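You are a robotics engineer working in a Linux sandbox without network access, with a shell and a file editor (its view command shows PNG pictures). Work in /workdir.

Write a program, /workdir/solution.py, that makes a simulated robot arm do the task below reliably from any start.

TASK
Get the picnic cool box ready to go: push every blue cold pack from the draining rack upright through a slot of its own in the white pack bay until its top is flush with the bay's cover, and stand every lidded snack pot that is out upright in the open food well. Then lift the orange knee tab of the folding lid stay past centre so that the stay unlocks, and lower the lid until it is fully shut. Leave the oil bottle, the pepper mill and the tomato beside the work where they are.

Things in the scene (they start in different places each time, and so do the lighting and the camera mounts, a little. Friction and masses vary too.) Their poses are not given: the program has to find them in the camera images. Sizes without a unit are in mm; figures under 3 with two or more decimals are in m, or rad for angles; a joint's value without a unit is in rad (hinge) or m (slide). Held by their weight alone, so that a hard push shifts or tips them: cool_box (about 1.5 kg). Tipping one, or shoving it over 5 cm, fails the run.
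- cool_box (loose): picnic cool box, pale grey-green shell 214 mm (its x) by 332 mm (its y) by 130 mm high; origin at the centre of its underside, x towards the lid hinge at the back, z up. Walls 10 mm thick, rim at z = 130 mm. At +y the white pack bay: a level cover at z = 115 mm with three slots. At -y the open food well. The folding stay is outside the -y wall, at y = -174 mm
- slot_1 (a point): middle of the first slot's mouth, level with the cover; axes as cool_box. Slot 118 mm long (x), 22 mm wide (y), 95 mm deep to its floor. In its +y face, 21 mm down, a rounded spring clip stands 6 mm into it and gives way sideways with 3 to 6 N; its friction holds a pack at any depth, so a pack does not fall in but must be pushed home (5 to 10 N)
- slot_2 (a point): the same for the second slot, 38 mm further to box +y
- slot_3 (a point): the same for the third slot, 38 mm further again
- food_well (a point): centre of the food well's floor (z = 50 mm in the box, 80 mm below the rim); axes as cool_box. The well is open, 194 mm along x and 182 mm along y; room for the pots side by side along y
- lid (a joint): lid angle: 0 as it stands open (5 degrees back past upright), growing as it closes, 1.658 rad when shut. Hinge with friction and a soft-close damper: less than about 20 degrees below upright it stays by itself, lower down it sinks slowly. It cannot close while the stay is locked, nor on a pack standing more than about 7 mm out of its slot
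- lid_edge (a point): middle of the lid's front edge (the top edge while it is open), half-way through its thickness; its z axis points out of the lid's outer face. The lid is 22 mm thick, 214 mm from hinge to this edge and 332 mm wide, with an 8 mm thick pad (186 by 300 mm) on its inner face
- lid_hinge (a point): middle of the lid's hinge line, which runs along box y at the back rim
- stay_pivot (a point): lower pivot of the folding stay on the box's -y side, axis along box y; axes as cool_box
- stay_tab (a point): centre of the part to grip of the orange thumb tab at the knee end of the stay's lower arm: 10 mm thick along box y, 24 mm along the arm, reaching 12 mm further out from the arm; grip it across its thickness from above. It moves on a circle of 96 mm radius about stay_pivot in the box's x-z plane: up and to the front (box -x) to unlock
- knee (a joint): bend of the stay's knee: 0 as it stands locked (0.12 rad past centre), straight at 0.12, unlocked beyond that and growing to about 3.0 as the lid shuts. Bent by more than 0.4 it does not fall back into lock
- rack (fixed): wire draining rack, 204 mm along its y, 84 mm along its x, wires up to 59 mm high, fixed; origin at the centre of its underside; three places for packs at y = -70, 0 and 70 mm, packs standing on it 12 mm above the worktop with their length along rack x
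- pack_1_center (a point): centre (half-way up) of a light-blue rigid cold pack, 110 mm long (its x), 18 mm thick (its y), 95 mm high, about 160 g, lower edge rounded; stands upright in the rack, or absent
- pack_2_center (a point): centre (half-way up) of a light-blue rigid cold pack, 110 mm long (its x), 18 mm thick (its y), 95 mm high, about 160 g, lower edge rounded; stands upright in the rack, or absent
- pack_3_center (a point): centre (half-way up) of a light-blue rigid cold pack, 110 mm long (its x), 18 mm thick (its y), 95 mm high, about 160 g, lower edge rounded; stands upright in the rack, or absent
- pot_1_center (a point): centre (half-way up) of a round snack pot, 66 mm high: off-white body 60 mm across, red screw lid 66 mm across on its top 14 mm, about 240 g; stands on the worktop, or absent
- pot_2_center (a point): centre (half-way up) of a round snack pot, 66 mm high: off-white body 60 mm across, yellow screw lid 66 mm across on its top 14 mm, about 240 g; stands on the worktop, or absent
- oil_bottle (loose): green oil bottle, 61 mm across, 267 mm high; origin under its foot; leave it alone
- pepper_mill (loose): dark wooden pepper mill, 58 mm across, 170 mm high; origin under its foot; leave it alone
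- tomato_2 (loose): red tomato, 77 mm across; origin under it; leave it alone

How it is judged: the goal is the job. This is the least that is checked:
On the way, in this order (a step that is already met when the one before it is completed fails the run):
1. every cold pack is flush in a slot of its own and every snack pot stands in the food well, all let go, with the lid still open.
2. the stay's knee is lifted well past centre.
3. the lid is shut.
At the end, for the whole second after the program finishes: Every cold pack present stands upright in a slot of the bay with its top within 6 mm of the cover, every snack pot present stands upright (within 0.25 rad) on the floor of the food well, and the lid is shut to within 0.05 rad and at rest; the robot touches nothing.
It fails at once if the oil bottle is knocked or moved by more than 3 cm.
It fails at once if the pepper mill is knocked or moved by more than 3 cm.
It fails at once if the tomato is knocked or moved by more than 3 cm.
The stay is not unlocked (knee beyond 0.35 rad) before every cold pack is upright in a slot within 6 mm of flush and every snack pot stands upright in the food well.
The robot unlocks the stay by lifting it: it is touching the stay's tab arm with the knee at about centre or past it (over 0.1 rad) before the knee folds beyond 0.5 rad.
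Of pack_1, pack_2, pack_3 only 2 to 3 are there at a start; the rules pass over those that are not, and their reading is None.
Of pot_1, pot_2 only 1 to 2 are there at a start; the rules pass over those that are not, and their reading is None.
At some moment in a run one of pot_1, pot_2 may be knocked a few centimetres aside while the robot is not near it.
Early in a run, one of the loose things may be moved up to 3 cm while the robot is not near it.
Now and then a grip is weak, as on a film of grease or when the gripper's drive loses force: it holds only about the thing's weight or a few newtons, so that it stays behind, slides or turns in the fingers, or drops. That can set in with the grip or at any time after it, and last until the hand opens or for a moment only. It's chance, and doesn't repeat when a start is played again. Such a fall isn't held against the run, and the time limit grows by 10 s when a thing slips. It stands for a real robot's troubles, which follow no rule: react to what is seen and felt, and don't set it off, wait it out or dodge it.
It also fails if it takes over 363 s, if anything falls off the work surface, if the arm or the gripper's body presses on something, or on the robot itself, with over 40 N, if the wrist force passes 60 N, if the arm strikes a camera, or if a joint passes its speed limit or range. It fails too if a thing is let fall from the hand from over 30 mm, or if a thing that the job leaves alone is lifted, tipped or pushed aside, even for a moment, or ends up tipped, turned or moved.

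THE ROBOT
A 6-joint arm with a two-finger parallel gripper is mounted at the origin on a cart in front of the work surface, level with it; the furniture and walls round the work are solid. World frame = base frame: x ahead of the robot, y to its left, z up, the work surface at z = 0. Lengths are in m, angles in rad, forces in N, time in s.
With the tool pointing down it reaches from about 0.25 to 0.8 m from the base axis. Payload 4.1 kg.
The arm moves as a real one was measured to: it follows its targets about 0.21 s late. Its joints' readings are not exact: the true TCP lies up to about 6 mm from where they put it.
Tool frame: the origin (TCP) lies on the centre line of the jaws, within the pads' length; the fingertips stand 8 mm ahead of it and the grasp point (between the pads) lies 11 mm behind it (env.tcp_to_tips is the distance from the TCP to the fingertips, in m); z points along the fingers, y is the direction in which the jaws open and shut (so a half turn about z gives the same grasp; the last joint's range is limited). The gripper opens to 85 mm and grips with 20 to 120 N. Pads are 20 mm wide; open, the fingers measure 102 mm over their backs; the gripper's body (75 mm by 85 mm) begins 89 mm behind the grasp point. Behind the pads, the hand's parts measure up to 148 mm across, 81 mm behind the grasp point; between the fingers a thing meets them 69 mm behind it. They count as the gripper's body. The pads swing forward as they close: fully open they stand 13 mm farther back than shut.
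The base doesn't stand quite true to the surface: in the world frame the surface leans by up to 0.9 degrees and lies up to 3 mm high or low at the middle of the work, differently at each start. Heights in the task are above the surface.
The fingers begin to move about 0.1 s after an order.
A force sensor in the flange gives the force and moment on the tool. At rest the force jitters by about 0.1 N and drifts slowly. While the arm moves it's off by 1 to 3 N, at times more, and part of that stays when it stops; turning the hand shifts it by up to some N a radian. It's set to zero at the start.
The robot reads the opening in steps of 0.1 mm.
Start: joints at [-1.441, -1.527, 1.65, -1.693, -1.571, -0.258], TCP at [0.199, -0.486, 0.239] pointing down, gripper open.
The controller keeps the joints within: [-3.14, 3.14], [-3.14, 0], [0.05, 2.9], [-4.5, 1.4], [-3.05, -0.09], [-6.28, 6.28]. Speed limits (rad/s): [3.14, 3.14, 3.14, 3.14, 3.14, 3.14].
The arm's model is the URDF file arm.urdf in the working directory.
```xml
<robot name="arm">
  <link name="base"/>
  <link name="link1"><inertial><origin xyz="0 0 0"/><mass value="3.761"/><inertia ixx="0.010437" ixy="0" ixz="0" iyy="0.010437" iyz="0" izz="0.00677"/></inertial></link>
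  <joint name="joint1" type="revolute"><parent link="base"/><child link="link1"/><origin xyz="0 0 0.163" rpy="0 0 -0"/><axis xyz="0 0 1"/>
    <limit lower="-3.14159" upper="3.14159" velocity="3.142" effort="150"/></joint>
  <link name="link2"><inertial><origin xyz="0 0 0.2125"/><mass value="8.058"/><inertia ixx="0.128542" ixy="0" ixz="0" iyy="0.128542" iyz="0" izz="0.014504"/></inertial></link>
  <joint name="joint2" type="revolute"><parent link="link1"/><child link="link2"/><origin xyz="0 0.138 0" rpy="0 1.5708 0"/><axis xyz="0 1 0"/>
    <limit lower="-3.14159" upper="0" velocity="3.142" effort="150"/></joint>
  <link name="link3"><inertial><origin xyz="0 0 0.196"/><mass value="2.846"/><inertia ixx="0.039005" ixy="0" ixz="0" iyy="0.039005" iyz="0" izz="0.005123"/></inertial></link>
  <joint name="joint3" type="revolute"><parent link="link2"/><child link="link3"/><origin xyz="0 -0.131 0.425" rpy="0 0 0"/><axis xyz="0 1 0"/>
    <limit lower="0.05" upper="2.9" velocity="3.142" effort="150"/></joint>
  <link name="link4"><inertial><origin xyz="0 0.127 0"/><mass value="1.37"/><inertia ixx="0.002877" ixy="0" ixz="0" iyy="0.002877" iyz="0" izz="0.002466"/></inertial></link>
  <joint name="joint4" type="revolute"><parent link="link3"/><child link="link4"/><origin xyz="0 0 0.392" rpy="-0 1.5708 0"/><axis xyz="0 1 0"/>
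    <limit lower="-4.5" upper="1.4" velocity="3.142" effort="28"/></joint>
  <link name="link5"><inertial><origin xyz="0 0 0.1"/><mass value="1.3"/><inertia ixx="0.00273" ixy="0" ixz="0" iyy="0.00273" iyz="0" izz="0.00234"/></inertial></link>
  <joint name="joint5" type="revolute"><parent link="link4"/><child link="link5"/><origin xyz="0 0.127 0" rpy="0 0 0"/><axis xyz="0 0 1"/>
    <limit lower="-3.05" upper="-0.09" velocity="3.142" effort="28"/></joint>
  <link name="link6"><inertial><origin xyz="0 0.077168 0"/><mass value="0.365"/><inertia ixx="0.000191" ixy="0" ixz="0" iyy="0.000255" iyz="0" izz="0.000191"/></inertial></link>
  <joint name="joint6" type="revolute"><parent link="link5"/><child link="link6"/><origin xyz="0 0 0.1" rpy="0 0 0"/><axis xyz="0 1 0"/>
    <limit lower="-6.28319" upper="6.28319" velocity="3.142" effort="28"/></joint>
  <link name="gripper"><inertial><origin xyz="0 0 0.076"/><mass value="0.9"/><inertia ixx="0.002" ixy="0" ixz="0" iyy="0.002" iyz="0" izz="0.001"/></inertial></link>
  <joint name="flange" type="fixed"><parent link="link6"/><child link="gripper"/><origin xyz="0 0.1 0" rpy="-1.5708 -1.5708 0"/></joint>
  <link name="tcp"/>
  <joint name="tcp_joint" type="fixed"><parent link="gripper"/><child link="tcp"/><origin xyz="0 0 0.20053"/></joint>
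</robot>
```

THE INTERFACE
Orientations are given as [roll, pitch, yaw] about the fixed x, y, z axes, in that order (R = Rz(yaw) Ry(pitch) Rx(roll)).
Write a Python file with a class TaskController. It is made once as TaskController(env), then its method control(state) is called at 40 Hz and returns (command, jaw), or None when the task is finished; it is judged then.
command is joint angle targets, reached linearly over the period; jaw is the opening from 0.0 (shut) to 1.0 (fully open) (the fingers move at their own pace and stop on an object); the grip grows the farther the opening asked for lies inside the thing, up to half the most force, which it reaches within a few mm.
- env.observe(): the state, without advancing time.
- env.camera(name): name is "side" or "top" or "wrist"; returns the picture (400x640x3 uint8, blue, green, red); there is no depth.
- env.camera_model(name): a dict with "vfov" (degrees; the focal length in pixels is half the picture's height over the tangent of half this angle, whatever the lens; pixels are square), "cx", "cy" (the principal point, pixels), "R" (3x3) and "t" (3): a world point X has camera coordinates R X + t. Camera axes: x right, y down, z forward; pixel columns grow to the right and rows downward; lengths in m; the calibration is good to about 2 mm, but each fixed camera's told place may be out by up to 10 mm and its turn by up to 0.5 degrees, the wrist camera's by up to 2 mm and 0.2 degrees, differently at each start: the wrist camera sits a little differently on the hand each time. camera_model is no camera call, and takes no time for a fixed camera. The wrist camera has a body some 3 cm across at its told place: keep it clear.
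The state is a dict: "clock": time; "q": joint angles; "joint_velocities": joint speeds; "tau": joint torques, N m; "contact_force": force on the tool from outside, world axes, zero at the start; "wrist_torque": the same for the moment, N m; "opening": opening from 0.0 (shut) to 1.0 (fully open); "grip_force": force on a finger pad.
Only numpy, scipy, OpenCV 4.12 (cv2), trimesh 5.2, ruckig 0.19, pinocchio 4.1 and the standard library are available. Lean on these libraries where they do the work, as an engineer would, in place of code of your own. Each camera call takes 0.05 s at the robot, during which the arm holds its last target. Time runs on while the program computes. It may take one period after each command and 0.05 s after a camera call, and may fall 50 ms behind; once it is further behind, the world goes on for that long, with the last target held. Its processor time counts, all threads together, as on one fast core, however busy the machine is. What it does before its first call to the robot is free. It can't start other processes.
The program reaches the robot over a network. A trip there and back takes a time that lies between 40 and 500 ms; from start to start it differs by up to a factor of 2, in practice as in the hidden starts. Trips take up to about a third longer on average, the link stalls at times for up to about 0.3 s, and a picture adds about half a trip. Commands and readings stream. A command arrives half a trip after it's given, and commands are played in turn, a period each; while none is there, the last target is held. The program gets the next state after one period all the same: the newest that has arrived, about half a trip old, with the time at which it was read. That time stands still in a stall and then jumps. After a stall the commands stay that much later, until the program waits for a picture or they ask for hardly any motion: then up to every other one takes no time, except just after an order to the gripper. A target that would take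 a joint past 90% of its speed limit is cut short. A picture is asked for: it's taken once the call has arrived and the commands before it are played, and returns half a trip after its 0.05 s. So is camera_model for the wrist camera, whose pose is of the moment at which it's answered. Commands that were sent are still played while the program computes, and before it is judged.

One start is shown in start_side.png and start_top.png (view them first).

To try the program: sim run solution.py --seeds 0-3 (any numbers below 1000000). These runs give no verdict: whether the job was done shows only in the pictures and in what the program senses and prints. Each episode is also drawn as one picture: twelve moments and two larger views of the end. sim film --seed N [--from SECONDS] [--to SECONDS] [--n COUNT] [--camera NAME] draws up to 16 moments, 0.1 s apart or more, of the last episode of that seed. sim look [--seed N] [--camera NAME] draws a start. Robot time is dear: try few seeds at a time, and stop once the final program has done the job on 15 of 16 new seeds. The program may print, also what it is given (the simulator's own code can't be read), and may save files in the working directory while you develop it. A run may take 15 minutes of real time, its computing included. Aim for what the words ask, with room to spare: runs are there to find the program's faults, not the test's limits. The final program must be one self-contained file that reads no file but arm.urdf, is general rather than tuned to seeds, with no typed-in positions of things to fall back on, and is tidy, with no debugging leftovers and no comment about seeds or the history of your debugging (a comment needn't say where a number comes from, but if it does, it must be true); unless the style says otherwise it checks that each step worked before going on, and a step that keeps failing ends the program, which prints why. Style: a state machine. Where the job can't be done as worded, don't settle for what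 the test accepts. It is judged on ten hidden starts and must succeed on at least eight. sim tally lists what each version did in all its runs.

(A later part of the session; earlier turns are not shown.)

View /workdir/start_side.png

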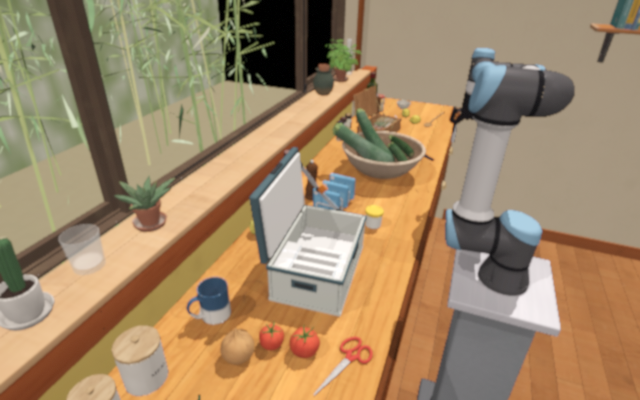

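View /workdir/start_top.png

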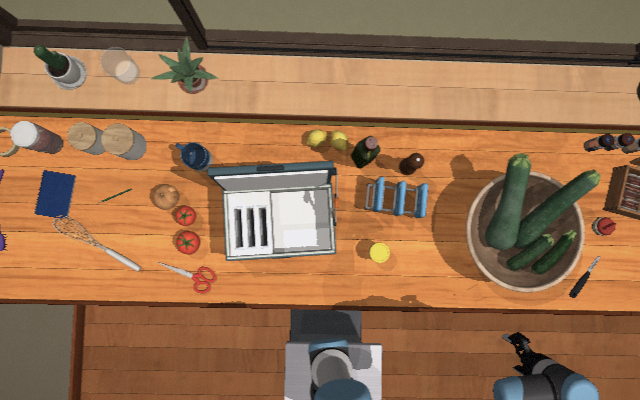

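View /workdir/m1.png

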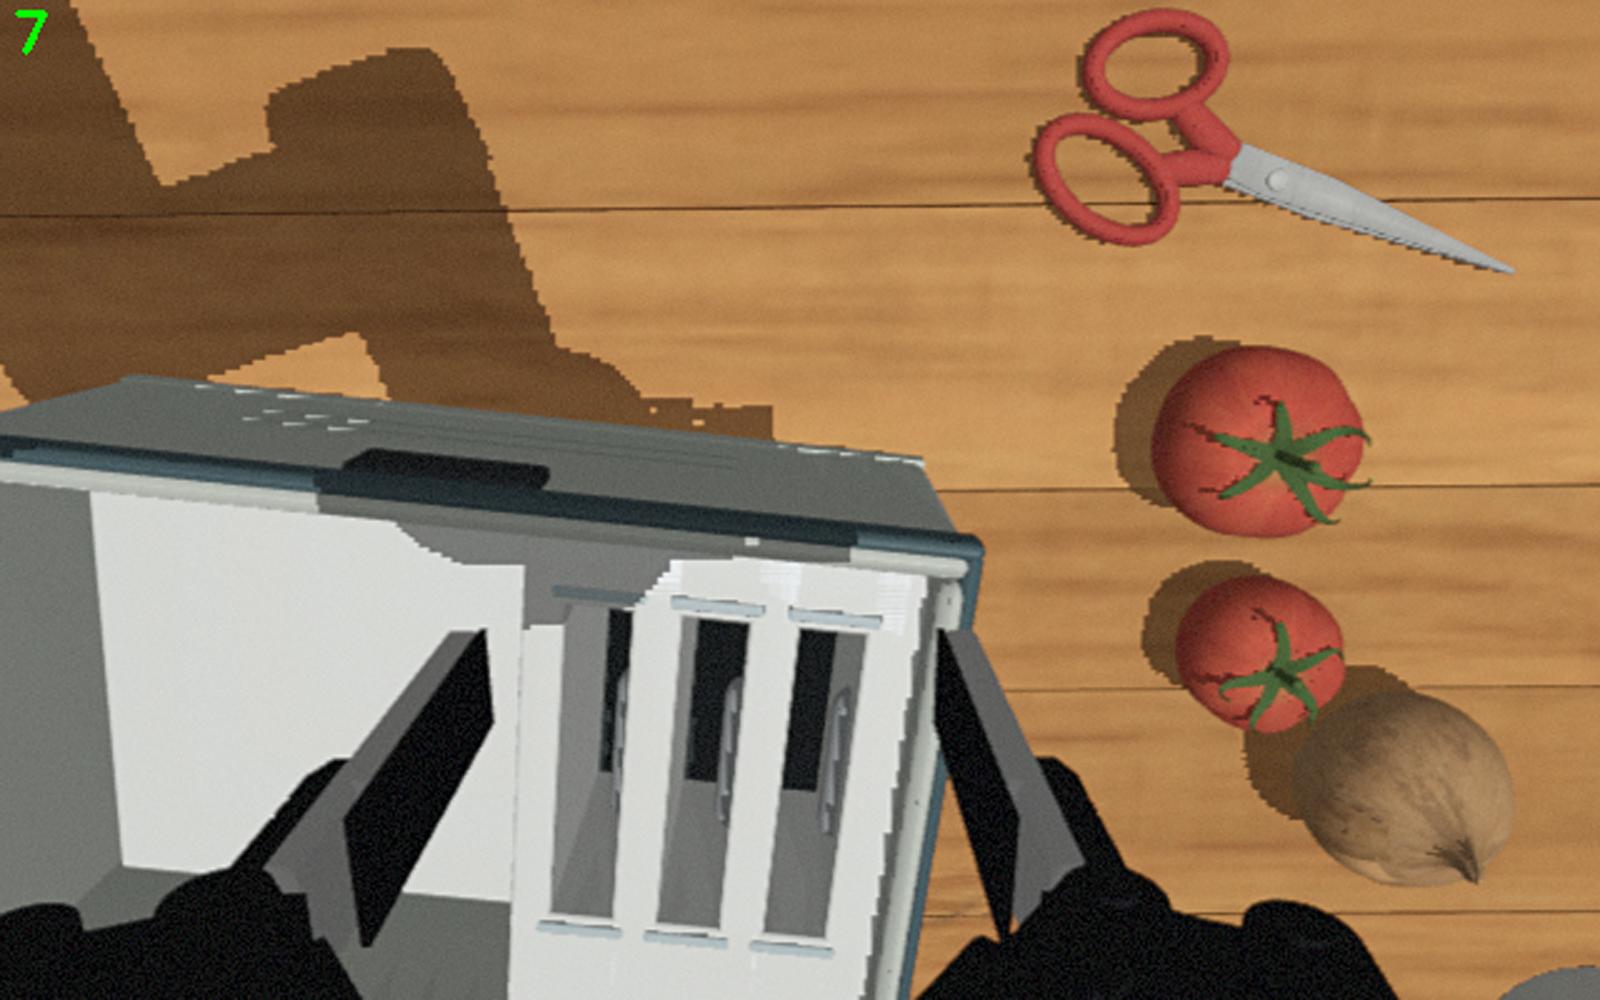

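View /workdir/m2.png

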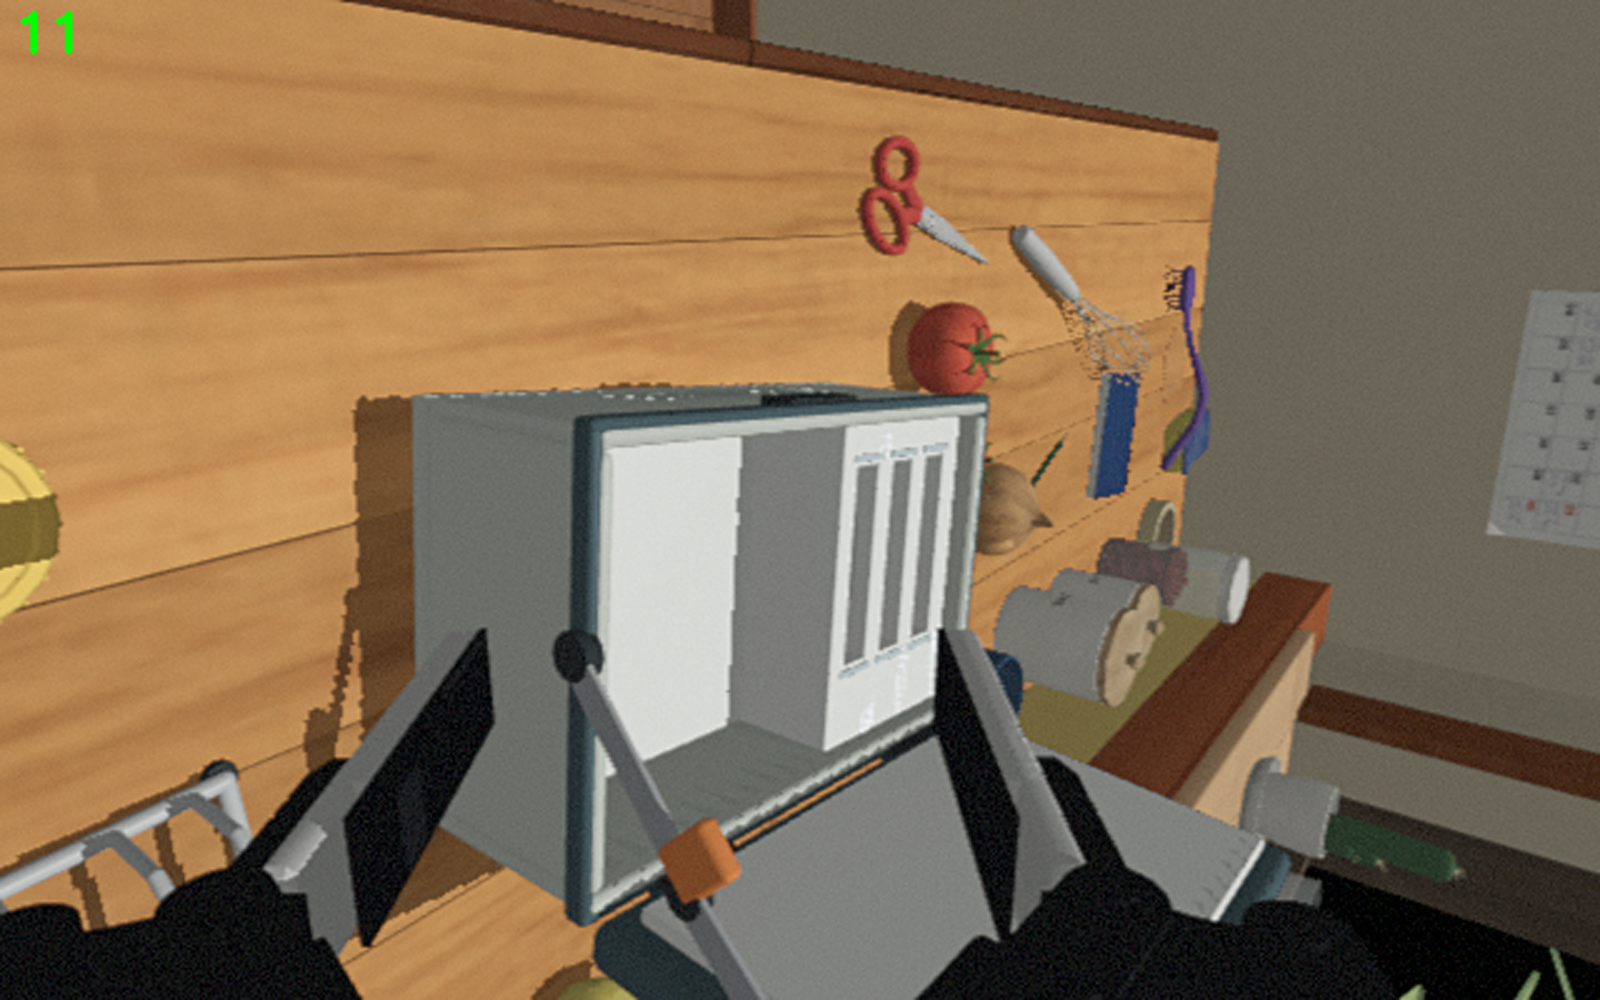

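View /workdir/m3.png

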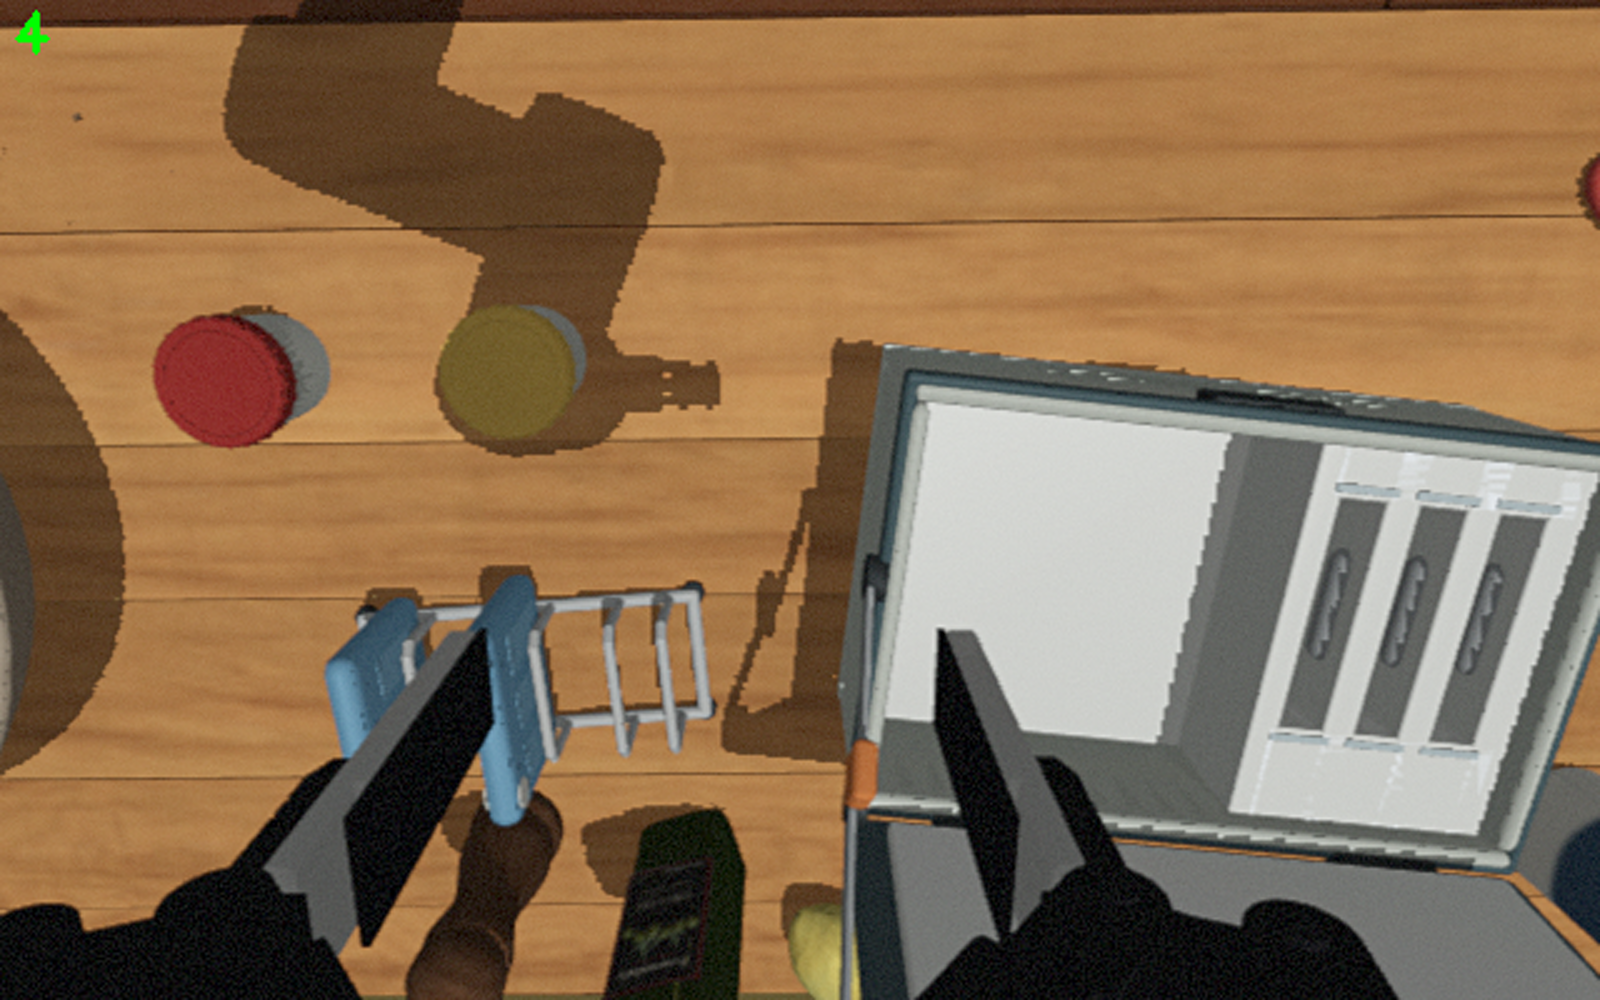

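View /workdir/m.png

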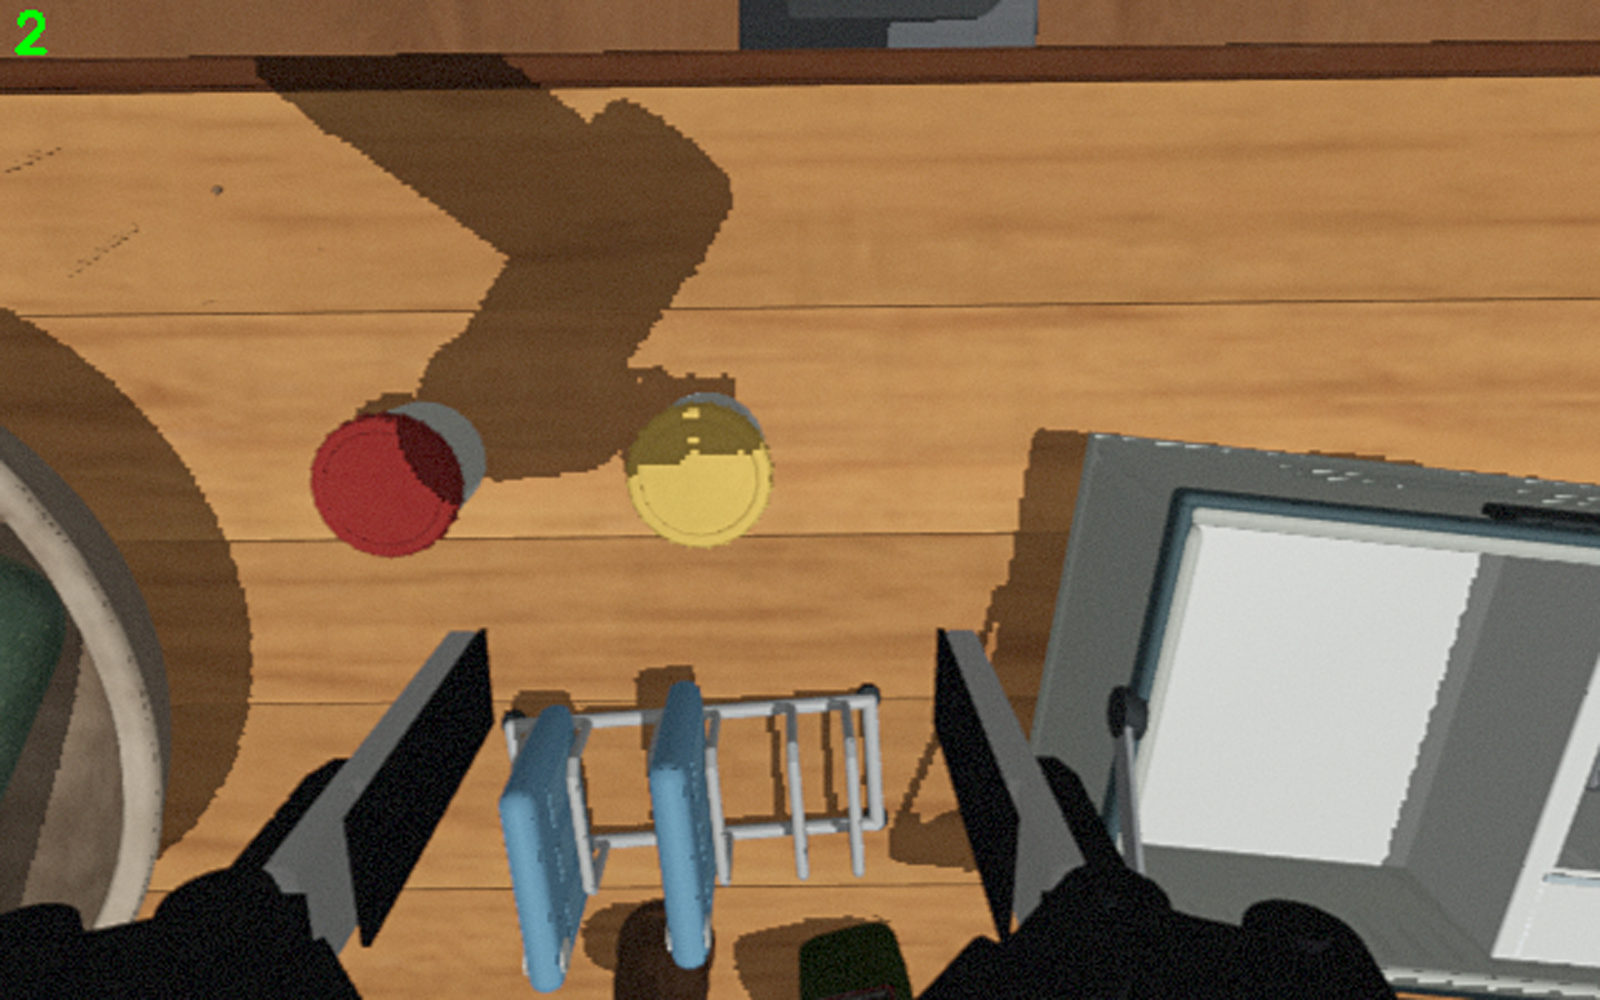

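```bash
cd /workdir; cat > geo.py <<'E'
import pickle,cv2,numpy as np
from scipy.optimize import least_squares
from scipy.spatial.transform import Rotation as Rot
np.set_printoptions(precision=4,suppress=True,linewidth=160)
def P(s):
    c=s['cm'];f=200/np.tan(np.radians(c['vfov'])/2)
    return np.array([[f,0,c['cx']],[0,f,c['cy']],[0,0,1]])@np.c_[c['R'],c['t']]
def pr(s,X):
    h=np.c_[X,np.ones(len(X))]@P(s).T; return h[:,:2]/h[:,2:]
D=pickle.load(open('d/a_0.pkl','rb'))['shots']
def tri(obs):
    r=least_squares(lambda X:np.concatenate([pr(D[i],X[None])[0]-((np.array(u)+.5)/2.5-.5) for i,u in obs.items()]),np.array([.5,.1,.1]))
    return r.x,r.fun
if __name__=='__main__':
    O=dict(s2a={7:(685,617),4:(1422,505),11:(893,460)},s2b={7:(750,622),4:(1467,510),11:(912,459)},s2c={7:(720,930),4:(1400,741),11:(897,646)},s2d={7:(657,924),4:(1357,737),11:(879,652)},
    piv={4:(876,572),2:(1127,712),11:(578,655)},tab={4:(862,773),11:(702,860)},c0={4:(885,345),2:(1090,433),11:(414,397),7:(125,377)},rim={4:(905,370),2:(1176,490),11:(575,417)})
    for k,o in O.items(): print(k,*tri(o))
E
python geo.py
```

```text
s2a [0.5101 0.263  0.1187] [-0.0407 -3.2386 -0.1929  3.335   1.1155  1.4375]
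s2b [0.5123 0.2842 0.1188] [-0.0433 -2.666  -0.2139  3.1871  0.9228  0.6194]
s2c [0.6316 0.2724 0.1206] [-0.0726 -2.0732 -0.4484  2.7555  1.2523 -0.1202]
s2d [0.6283 0.25   0.1215] [-0.0376 -2.0875 -0.4264  2.356   1.3487  0.4071]
piv [0.5382 0.0092 0.1252] [ 0.1684  1.2496 -0.8429  0.9368 -0.0262 -2.1049]
tab [ 0.5957 -0.0028  0.2037] [-0.3436  0.8564 -0.1186 -0.8068]
c0 [0.4478 0.0209 0.0063] [-1.2544  1.035  -1.0659  3.4635  1.3088 -0.2416  0.7347 -3.7088]
rim [0.4429 0.0212 0.1184] [ 1.0559 -0.2022 -1.4661  0.7421  0.5277 -0.6989]
```

```bash
cd /workdir; cat > g2.py <<'E'
from geo import *
def pose(p):
    T=np.eye(4);T[:3,:3]=Rot.from_euler('xyz',p[3:]).as_matrix();T[:3,3]=p[:3];return T
def ap(T,X): return X@T[:3,:3].T+T[:3,3]
sx,sy=-.010,.091
def slot(k): y=sy+(k-2)*.038; return [[sx-.059,y-.011,.115],[sx-.059,y+.011,.115],[sx+.059,y+.011,.115],[sx+.059,y-.011,.115]]
X=np.array(slot(1)+slot(2)+slot(3))
U={7:[(566,603),(635,610),(613,920),(552,913),(685,617),(750,622),(720,930),(657,924),(800,630),(867,635),(826,937),(765,932)],
4:[(1342,497),(1387,501),(1325,735),(1282,731),(1422,505),(1467,510),(1400,741),(1357,737),(1501,513),(1546,517),(1475,747),(1432,743)]}
out=[]
for i,u in U.items():
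    u=(np.array(u)+.5)/2.5-.5
    r=least_squares(lambda p:np.r_[(pr(D[i],ap(pose(p),X))-u).ravel(),p[3:5]*100],[.57,.17,0,0,0,-.1]);print(r.x,r.fun.std())
    T=pose(r.x)
    for z in (.115,.13):
        gx,gy=np.meshgrid(np.arange(-130,130,.5)/1e3,np.arange(-190,190,.5)/1e3,indexing='ij')
        uv=pr(D[i],ap(T,np.c_[gx.ravel(),gy.ravel(),np.full(gx.size,z)])).astype('f4').reshape(*gx.shape,2)
        im=cv2.remap(D[i]['im'],uv,None,cv2.INTER_CUBIC)
        for a,b in((107,166),(97,156)): cv2.rectangle(im,(380-2*b,260-2*a),(380+2*b,260+2*a),(0,255,0))
        out.append(im)
cv2.imwrite('m.png',np.vstack([np.hstack(out[:2]),np.hstack(out[2:])]))
E
python g2.py
```

View /workdir/m.png

```text
[ 0.5713  0.1765  0.0088  0.0025 -0.0038 -0.1047] 0.41450191121514973
[ 0.5664  0.1702  0.0121 -0.0074 -0.0096 -0.0947] 0.43413032514537025
```

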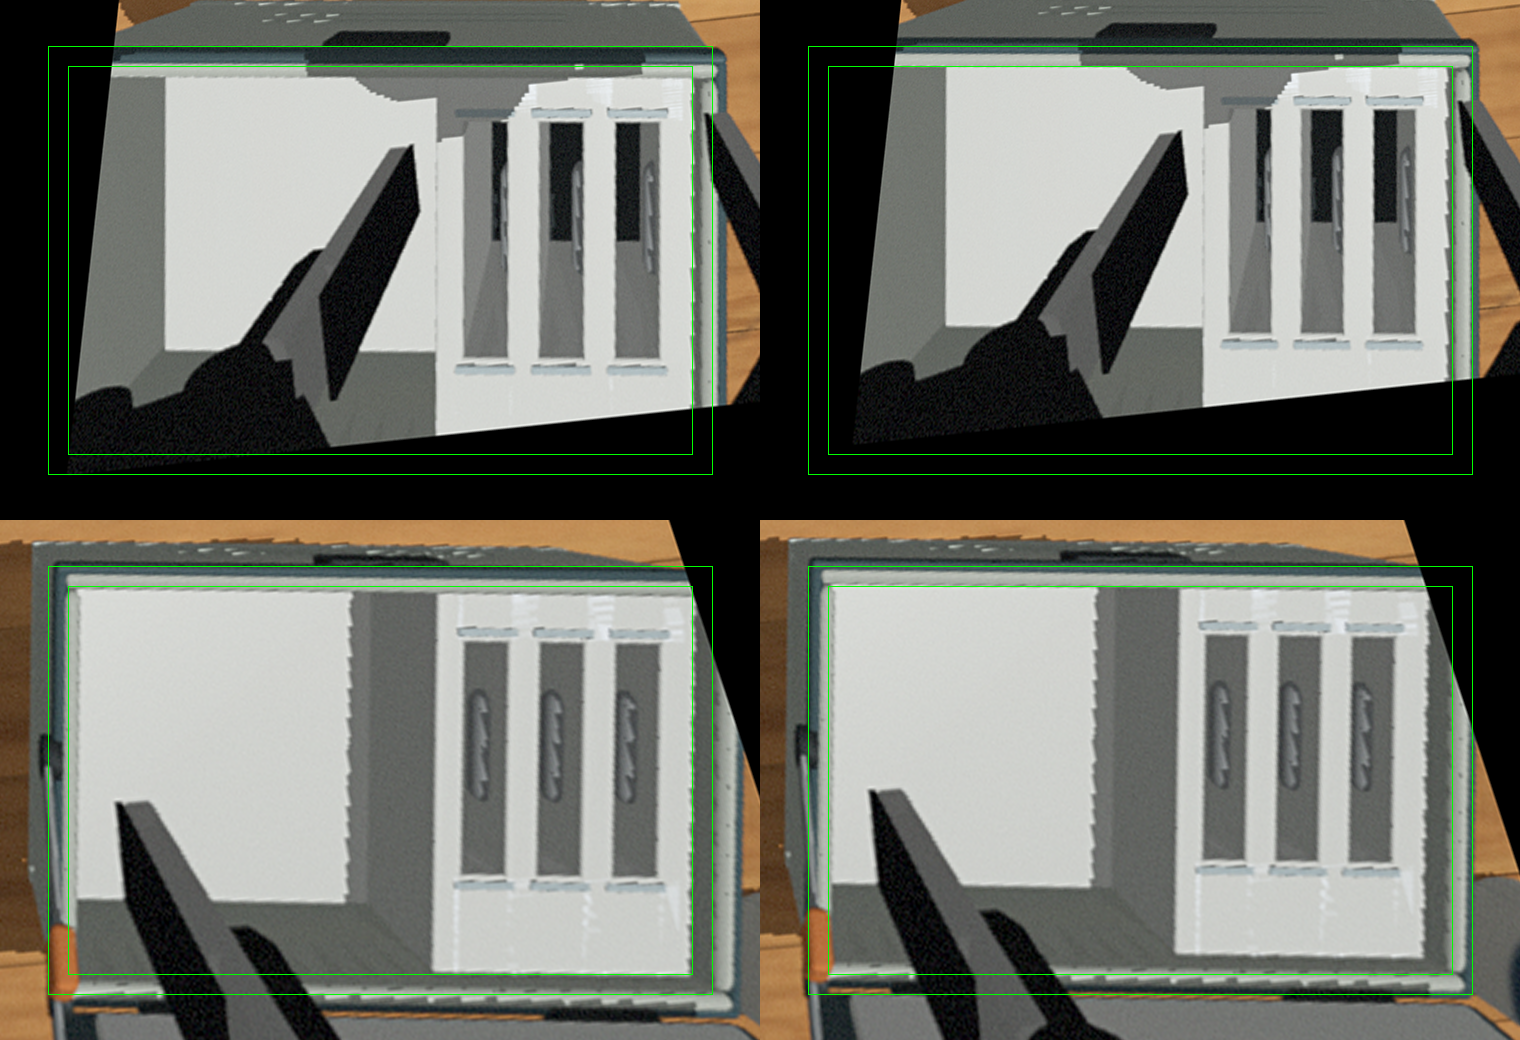

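```bash
cd /workdir; mkdir -p tops; for i in 1 2 3 4 5 6; do cp pics/look_$i.png tops/$((i-1)).png; done; for s in $(seq 6 29); do p=$(sim look --seed $s --camera top | cut -d' ' -f2); cp $p tops/$s.png; done; python -c "
import cv2,numpy as np
I=[cv2.imread(f'tops/{i}.png')[110:320,140:520] for i in range(30)]
cv2.imwrite('m.png',np.vstack([np.hstack(I[k:k+5]) for k in range(0,30,5)]))"
```

View /workdir/m.png

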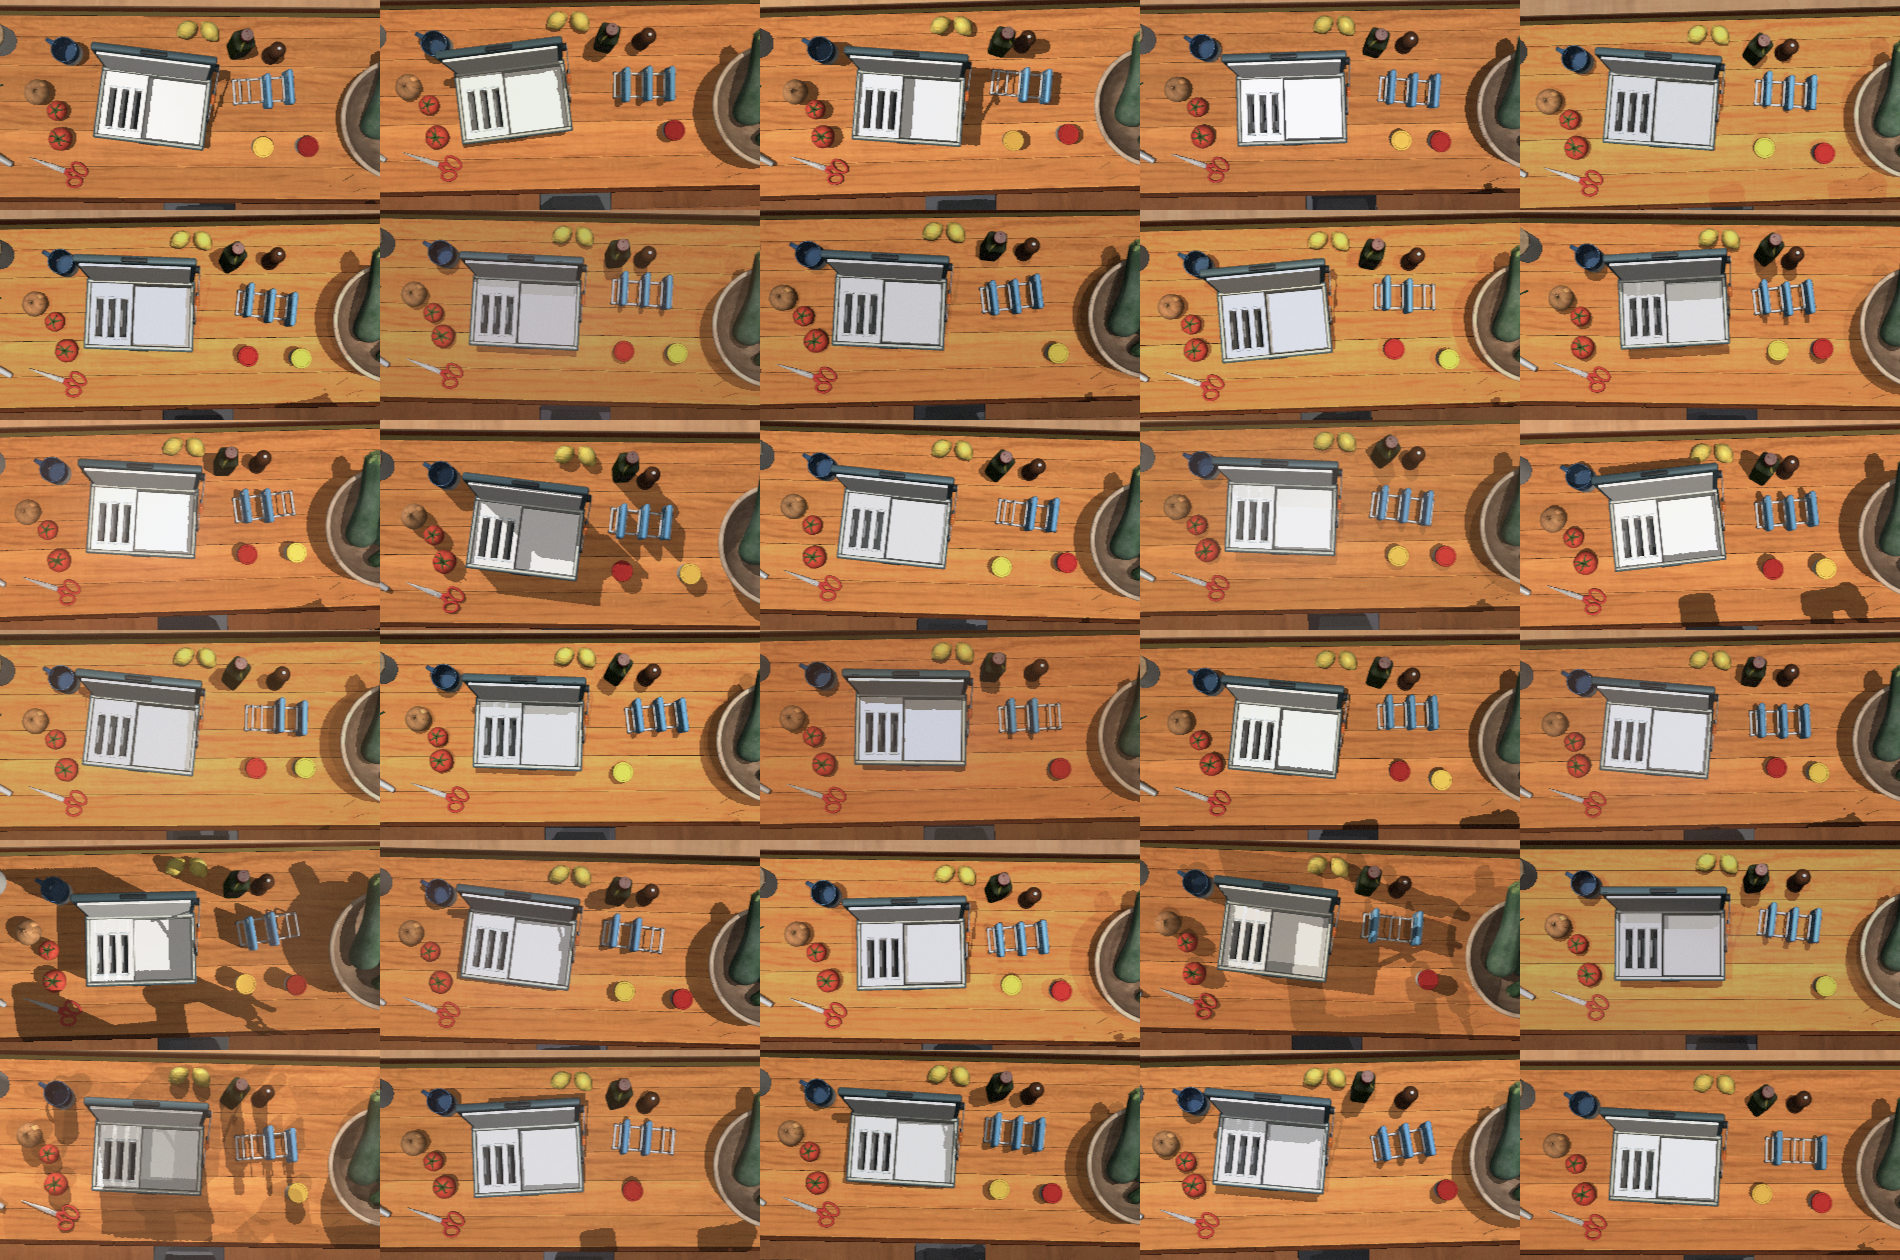

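```bash
cd /workdir; cat > col.py <<'E'
import cv2,numpy as np
from geo import *
out=[]
for i in range(30):
    im=cv2.imread(f'tops/{i}.png'); h=cv2.cvtColor(cv2.GaussianBlur(im,(3,3),.7).astype('f4')/255,cv2.COLOR_BGR2HSV)
    H=(h[...,0]+90)%360-90;S=h[...,1];V=h[...,2]
    roi=np.s_[130:290,150:470]; w=(S[roi]>.35)&(H[roi]>10)&(H[roi]<45); wh=np.median(H[roi][w])
    s=f'{i} wood {wh:.0f} {np.percentile(H[roi][w],90):.0f} S{np.median(S[roi][w]):.2f}'
    o=im//3
    for n,m,c in (('R',(H<wh*.42)&(H>-25)&(S>.4),(0,0,255)),('Y',(H>wh*1.25+3)&(H<85)&(S>.35),(0,255,255)),('B',(H>180)&(H<230)&(S>.22)&(V>.2),(255,100,0))):
        m=cv2.morphologyEx(m.astype('u1'),cv2.MORPH_OPEN,np.ones((3,3))); o[m>0]=c
        k,L,st,ce=cv2.connectedComponentsWithStats(m)
        for j in range(1,k):
            if 120<st[j,4]<700 and 150<ce[j,0]<470 and 120<ce[j,1]<300:
                mm=cv2.erode((L==j).astype('u1'),np.ones((3,3)))>0
                if mm.sum(): s+=f' | {n}{ce[j,0]:.0f},{ce[j,1]:.0f} a{st[j,4]} h{np.median(H[mm]):.0f} s{np.median(S[mm]):.2f} v{np.median(V[mm]):.2f}'
    if i in(0,2,4,6,11,13,17,20,23,25): print(s)
    out.append(o[110:320,140:520])
cv2.imwrite('m.png',np.vstack([np.hstack(out[k:k+5]) for k in range(0,30,5)]))
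E
python col.py
```

View /workdir/m.png

```text
0 wood 26 27 S0.64 | R202,249 a216 h7 s0.71 v0.65 | R447,256 a336 h2 s0.74 v0.60 | Y326,139 a283 h47 s0.58 v0.75 | Y349,141 a285 h47 s0.58 v0.76 | Y378,158 a194 h73 s0.53 v0.14 | Y403,257 a351 h44 s0.62 v0.95 | B210,162 a210 h212 s0.44 v0.42 | B429,197 a285 h204 s0.42 v0.62 | B407,201 a251 h204 s0.42 v0.69
2 wood 26 27 S0.64 | R448,244 a334 h2 s0.75 v0.70 | Y320,135 a267 h47 s0.58 v0.78 | Y343,136 a275 h47 s0.58 v0.81 | Y382,156 a137 h78 s0.55 v0.11 | Y393,250 a324 h39 s0.65 v0.87 | B205,162 a171 h211 s0.44 v0.21 | B404,195 a255 h203 s0.40 v0.72 | B426,197 a277 h203 s0.41 v0.69
4 wood 31 36 S0.61 | R198,258 a224 h8 s0.72 v0.75 | R444,263 a346 h2 s0.74 v0.79 | Y317,143 a243 h53 s0.55 v0.82 | Y340,144 a254 h56 s0.55 v0.83 | Y384,257 a371 h60 s0.58 v0.84 | B199,170 a258 h212 s0.45 v0.47 | B387,199 a238 h203 s0.44 v0.77 | B431,202 a279 h202 s0.43 v0.64 | B409,203 a254 h203 s0.43 v0.71
6 wood 29 33 S0.61 | R383,251 a299 h5 s0.72 v0.69 | Y322,134 a250 h50 s0.56 v0.72 | Y344,136 a259 h51 s0.55 v0.72 | Y437,252 a371 h57 s0.59 v0.73 | B205,156 a150 h220 s0.35 v0.44 | B384,188 a175 h205 s0.38 v0.70 | B406,189 a171 h204 s0.37 v0.71 | B428,192 a162 h203 s0.36 v0.71
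11 wood 26 27 S0.64 | R209,247 a133 h8 s0.72 v0.68 | R382,261 a336 h1 s0.74 v0.65 | Y324,144 a277 h47 s0.58 v0.73 | Y347,146 a287 h47 s0.57 v0.75 | Y382,156 a123 h77 s0.50 v0.17 | Y450,264 a363 h42 s0.64 v0.88 | B205,166 a231 h213 s0.44 v0.24 | B248,169 a255 h194 s0.24 v0.38 | B323,178 a282 h195 s0.24 v0.37 | B382,211 a250 h205 s0.45 v0.69 | B404,212 a268 h205 s0.45 v0.68 | B426,212 a292 h205 s0.45 v0.67
13 wood 26 27 S0.62 | R212,242 a124 h8 s0.67 v0.69 | R445,246 a336 h4 s0.72 v0.79 | Y323,130 a278 h47 s0.55 v0.76 | Y346,131 a287 h47 s0.56 v0.77 | Y386,142 a168 h42 s0.45 v0.24 | Y398,246 a341 h44 s0.62 v0.90 | B205,157 a166 h221 s0.29 v0.42 | B383,192 a188 h206 s0.40 v0.72 | B406,195 a184 h207 s0.39 v0.73 | B428,198 a188 h206 s0.39 v0.73
17 wood 24 26 S0.65 | R440,248 a320 h5 s0.74 v0.64 | Y321,131 a269 h43 s0.58 v0.70 | Y344,132 a279 h44 s0.59 v0.72 | B415,195 a135 h202 s0.33 v0.63 | B392,196 a145 h202 s0.33 v0.62
20 wood 26 27 S0.63 | R197,250 a221 h8 s0.70 v0.80 | R436,254 a286 h7 s0.70 v0.64 | Y315,136 a283 h47 s0.57 v0.43 | Y338,137 a286 h47 s0.57 v0.43 | Y374,159 a160 h73 s0.50 v0.15 | Y385,254 a324 h41 s0.62 v0.91 | B198,162 a164 h213 s0.43 v0.21 | B235,167 a298 h193 s0.23 v0.36 | B414,197 a129 h207 s0.35 v0.69 | B391,202 a204 h205 s0.38 v0.61
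23 wood 25 26 S0.66 | R427,249 a324 h2 s0.75 v0.60 | Y317,135 a271 h45 s0.59 v0.67 | Y339,137 a288 h45 s0.59 v0.76 | Y371,156 a122 h76 s0.55 v0.12 | B374,196 a223 h202 s0.42 v0.43 | B417,199 a264 h202 s0.42 v0.56
25 wood 26 27 S0.62 | R200,243 a138 h9 s0.69 v0.77 | Y318,135 a259 h45 s0.56 v0.65 | Y341,137 a267 h45 s0.56 v0.68 | Y375,151 a132 h43 s0.44 v0.29 | Y437,252 a331 h40 s0.64 v0.82 | B411,202 a168 h206 s0.38 v0.79 | B433,205 a155 h206 s0.38 v0.80
```

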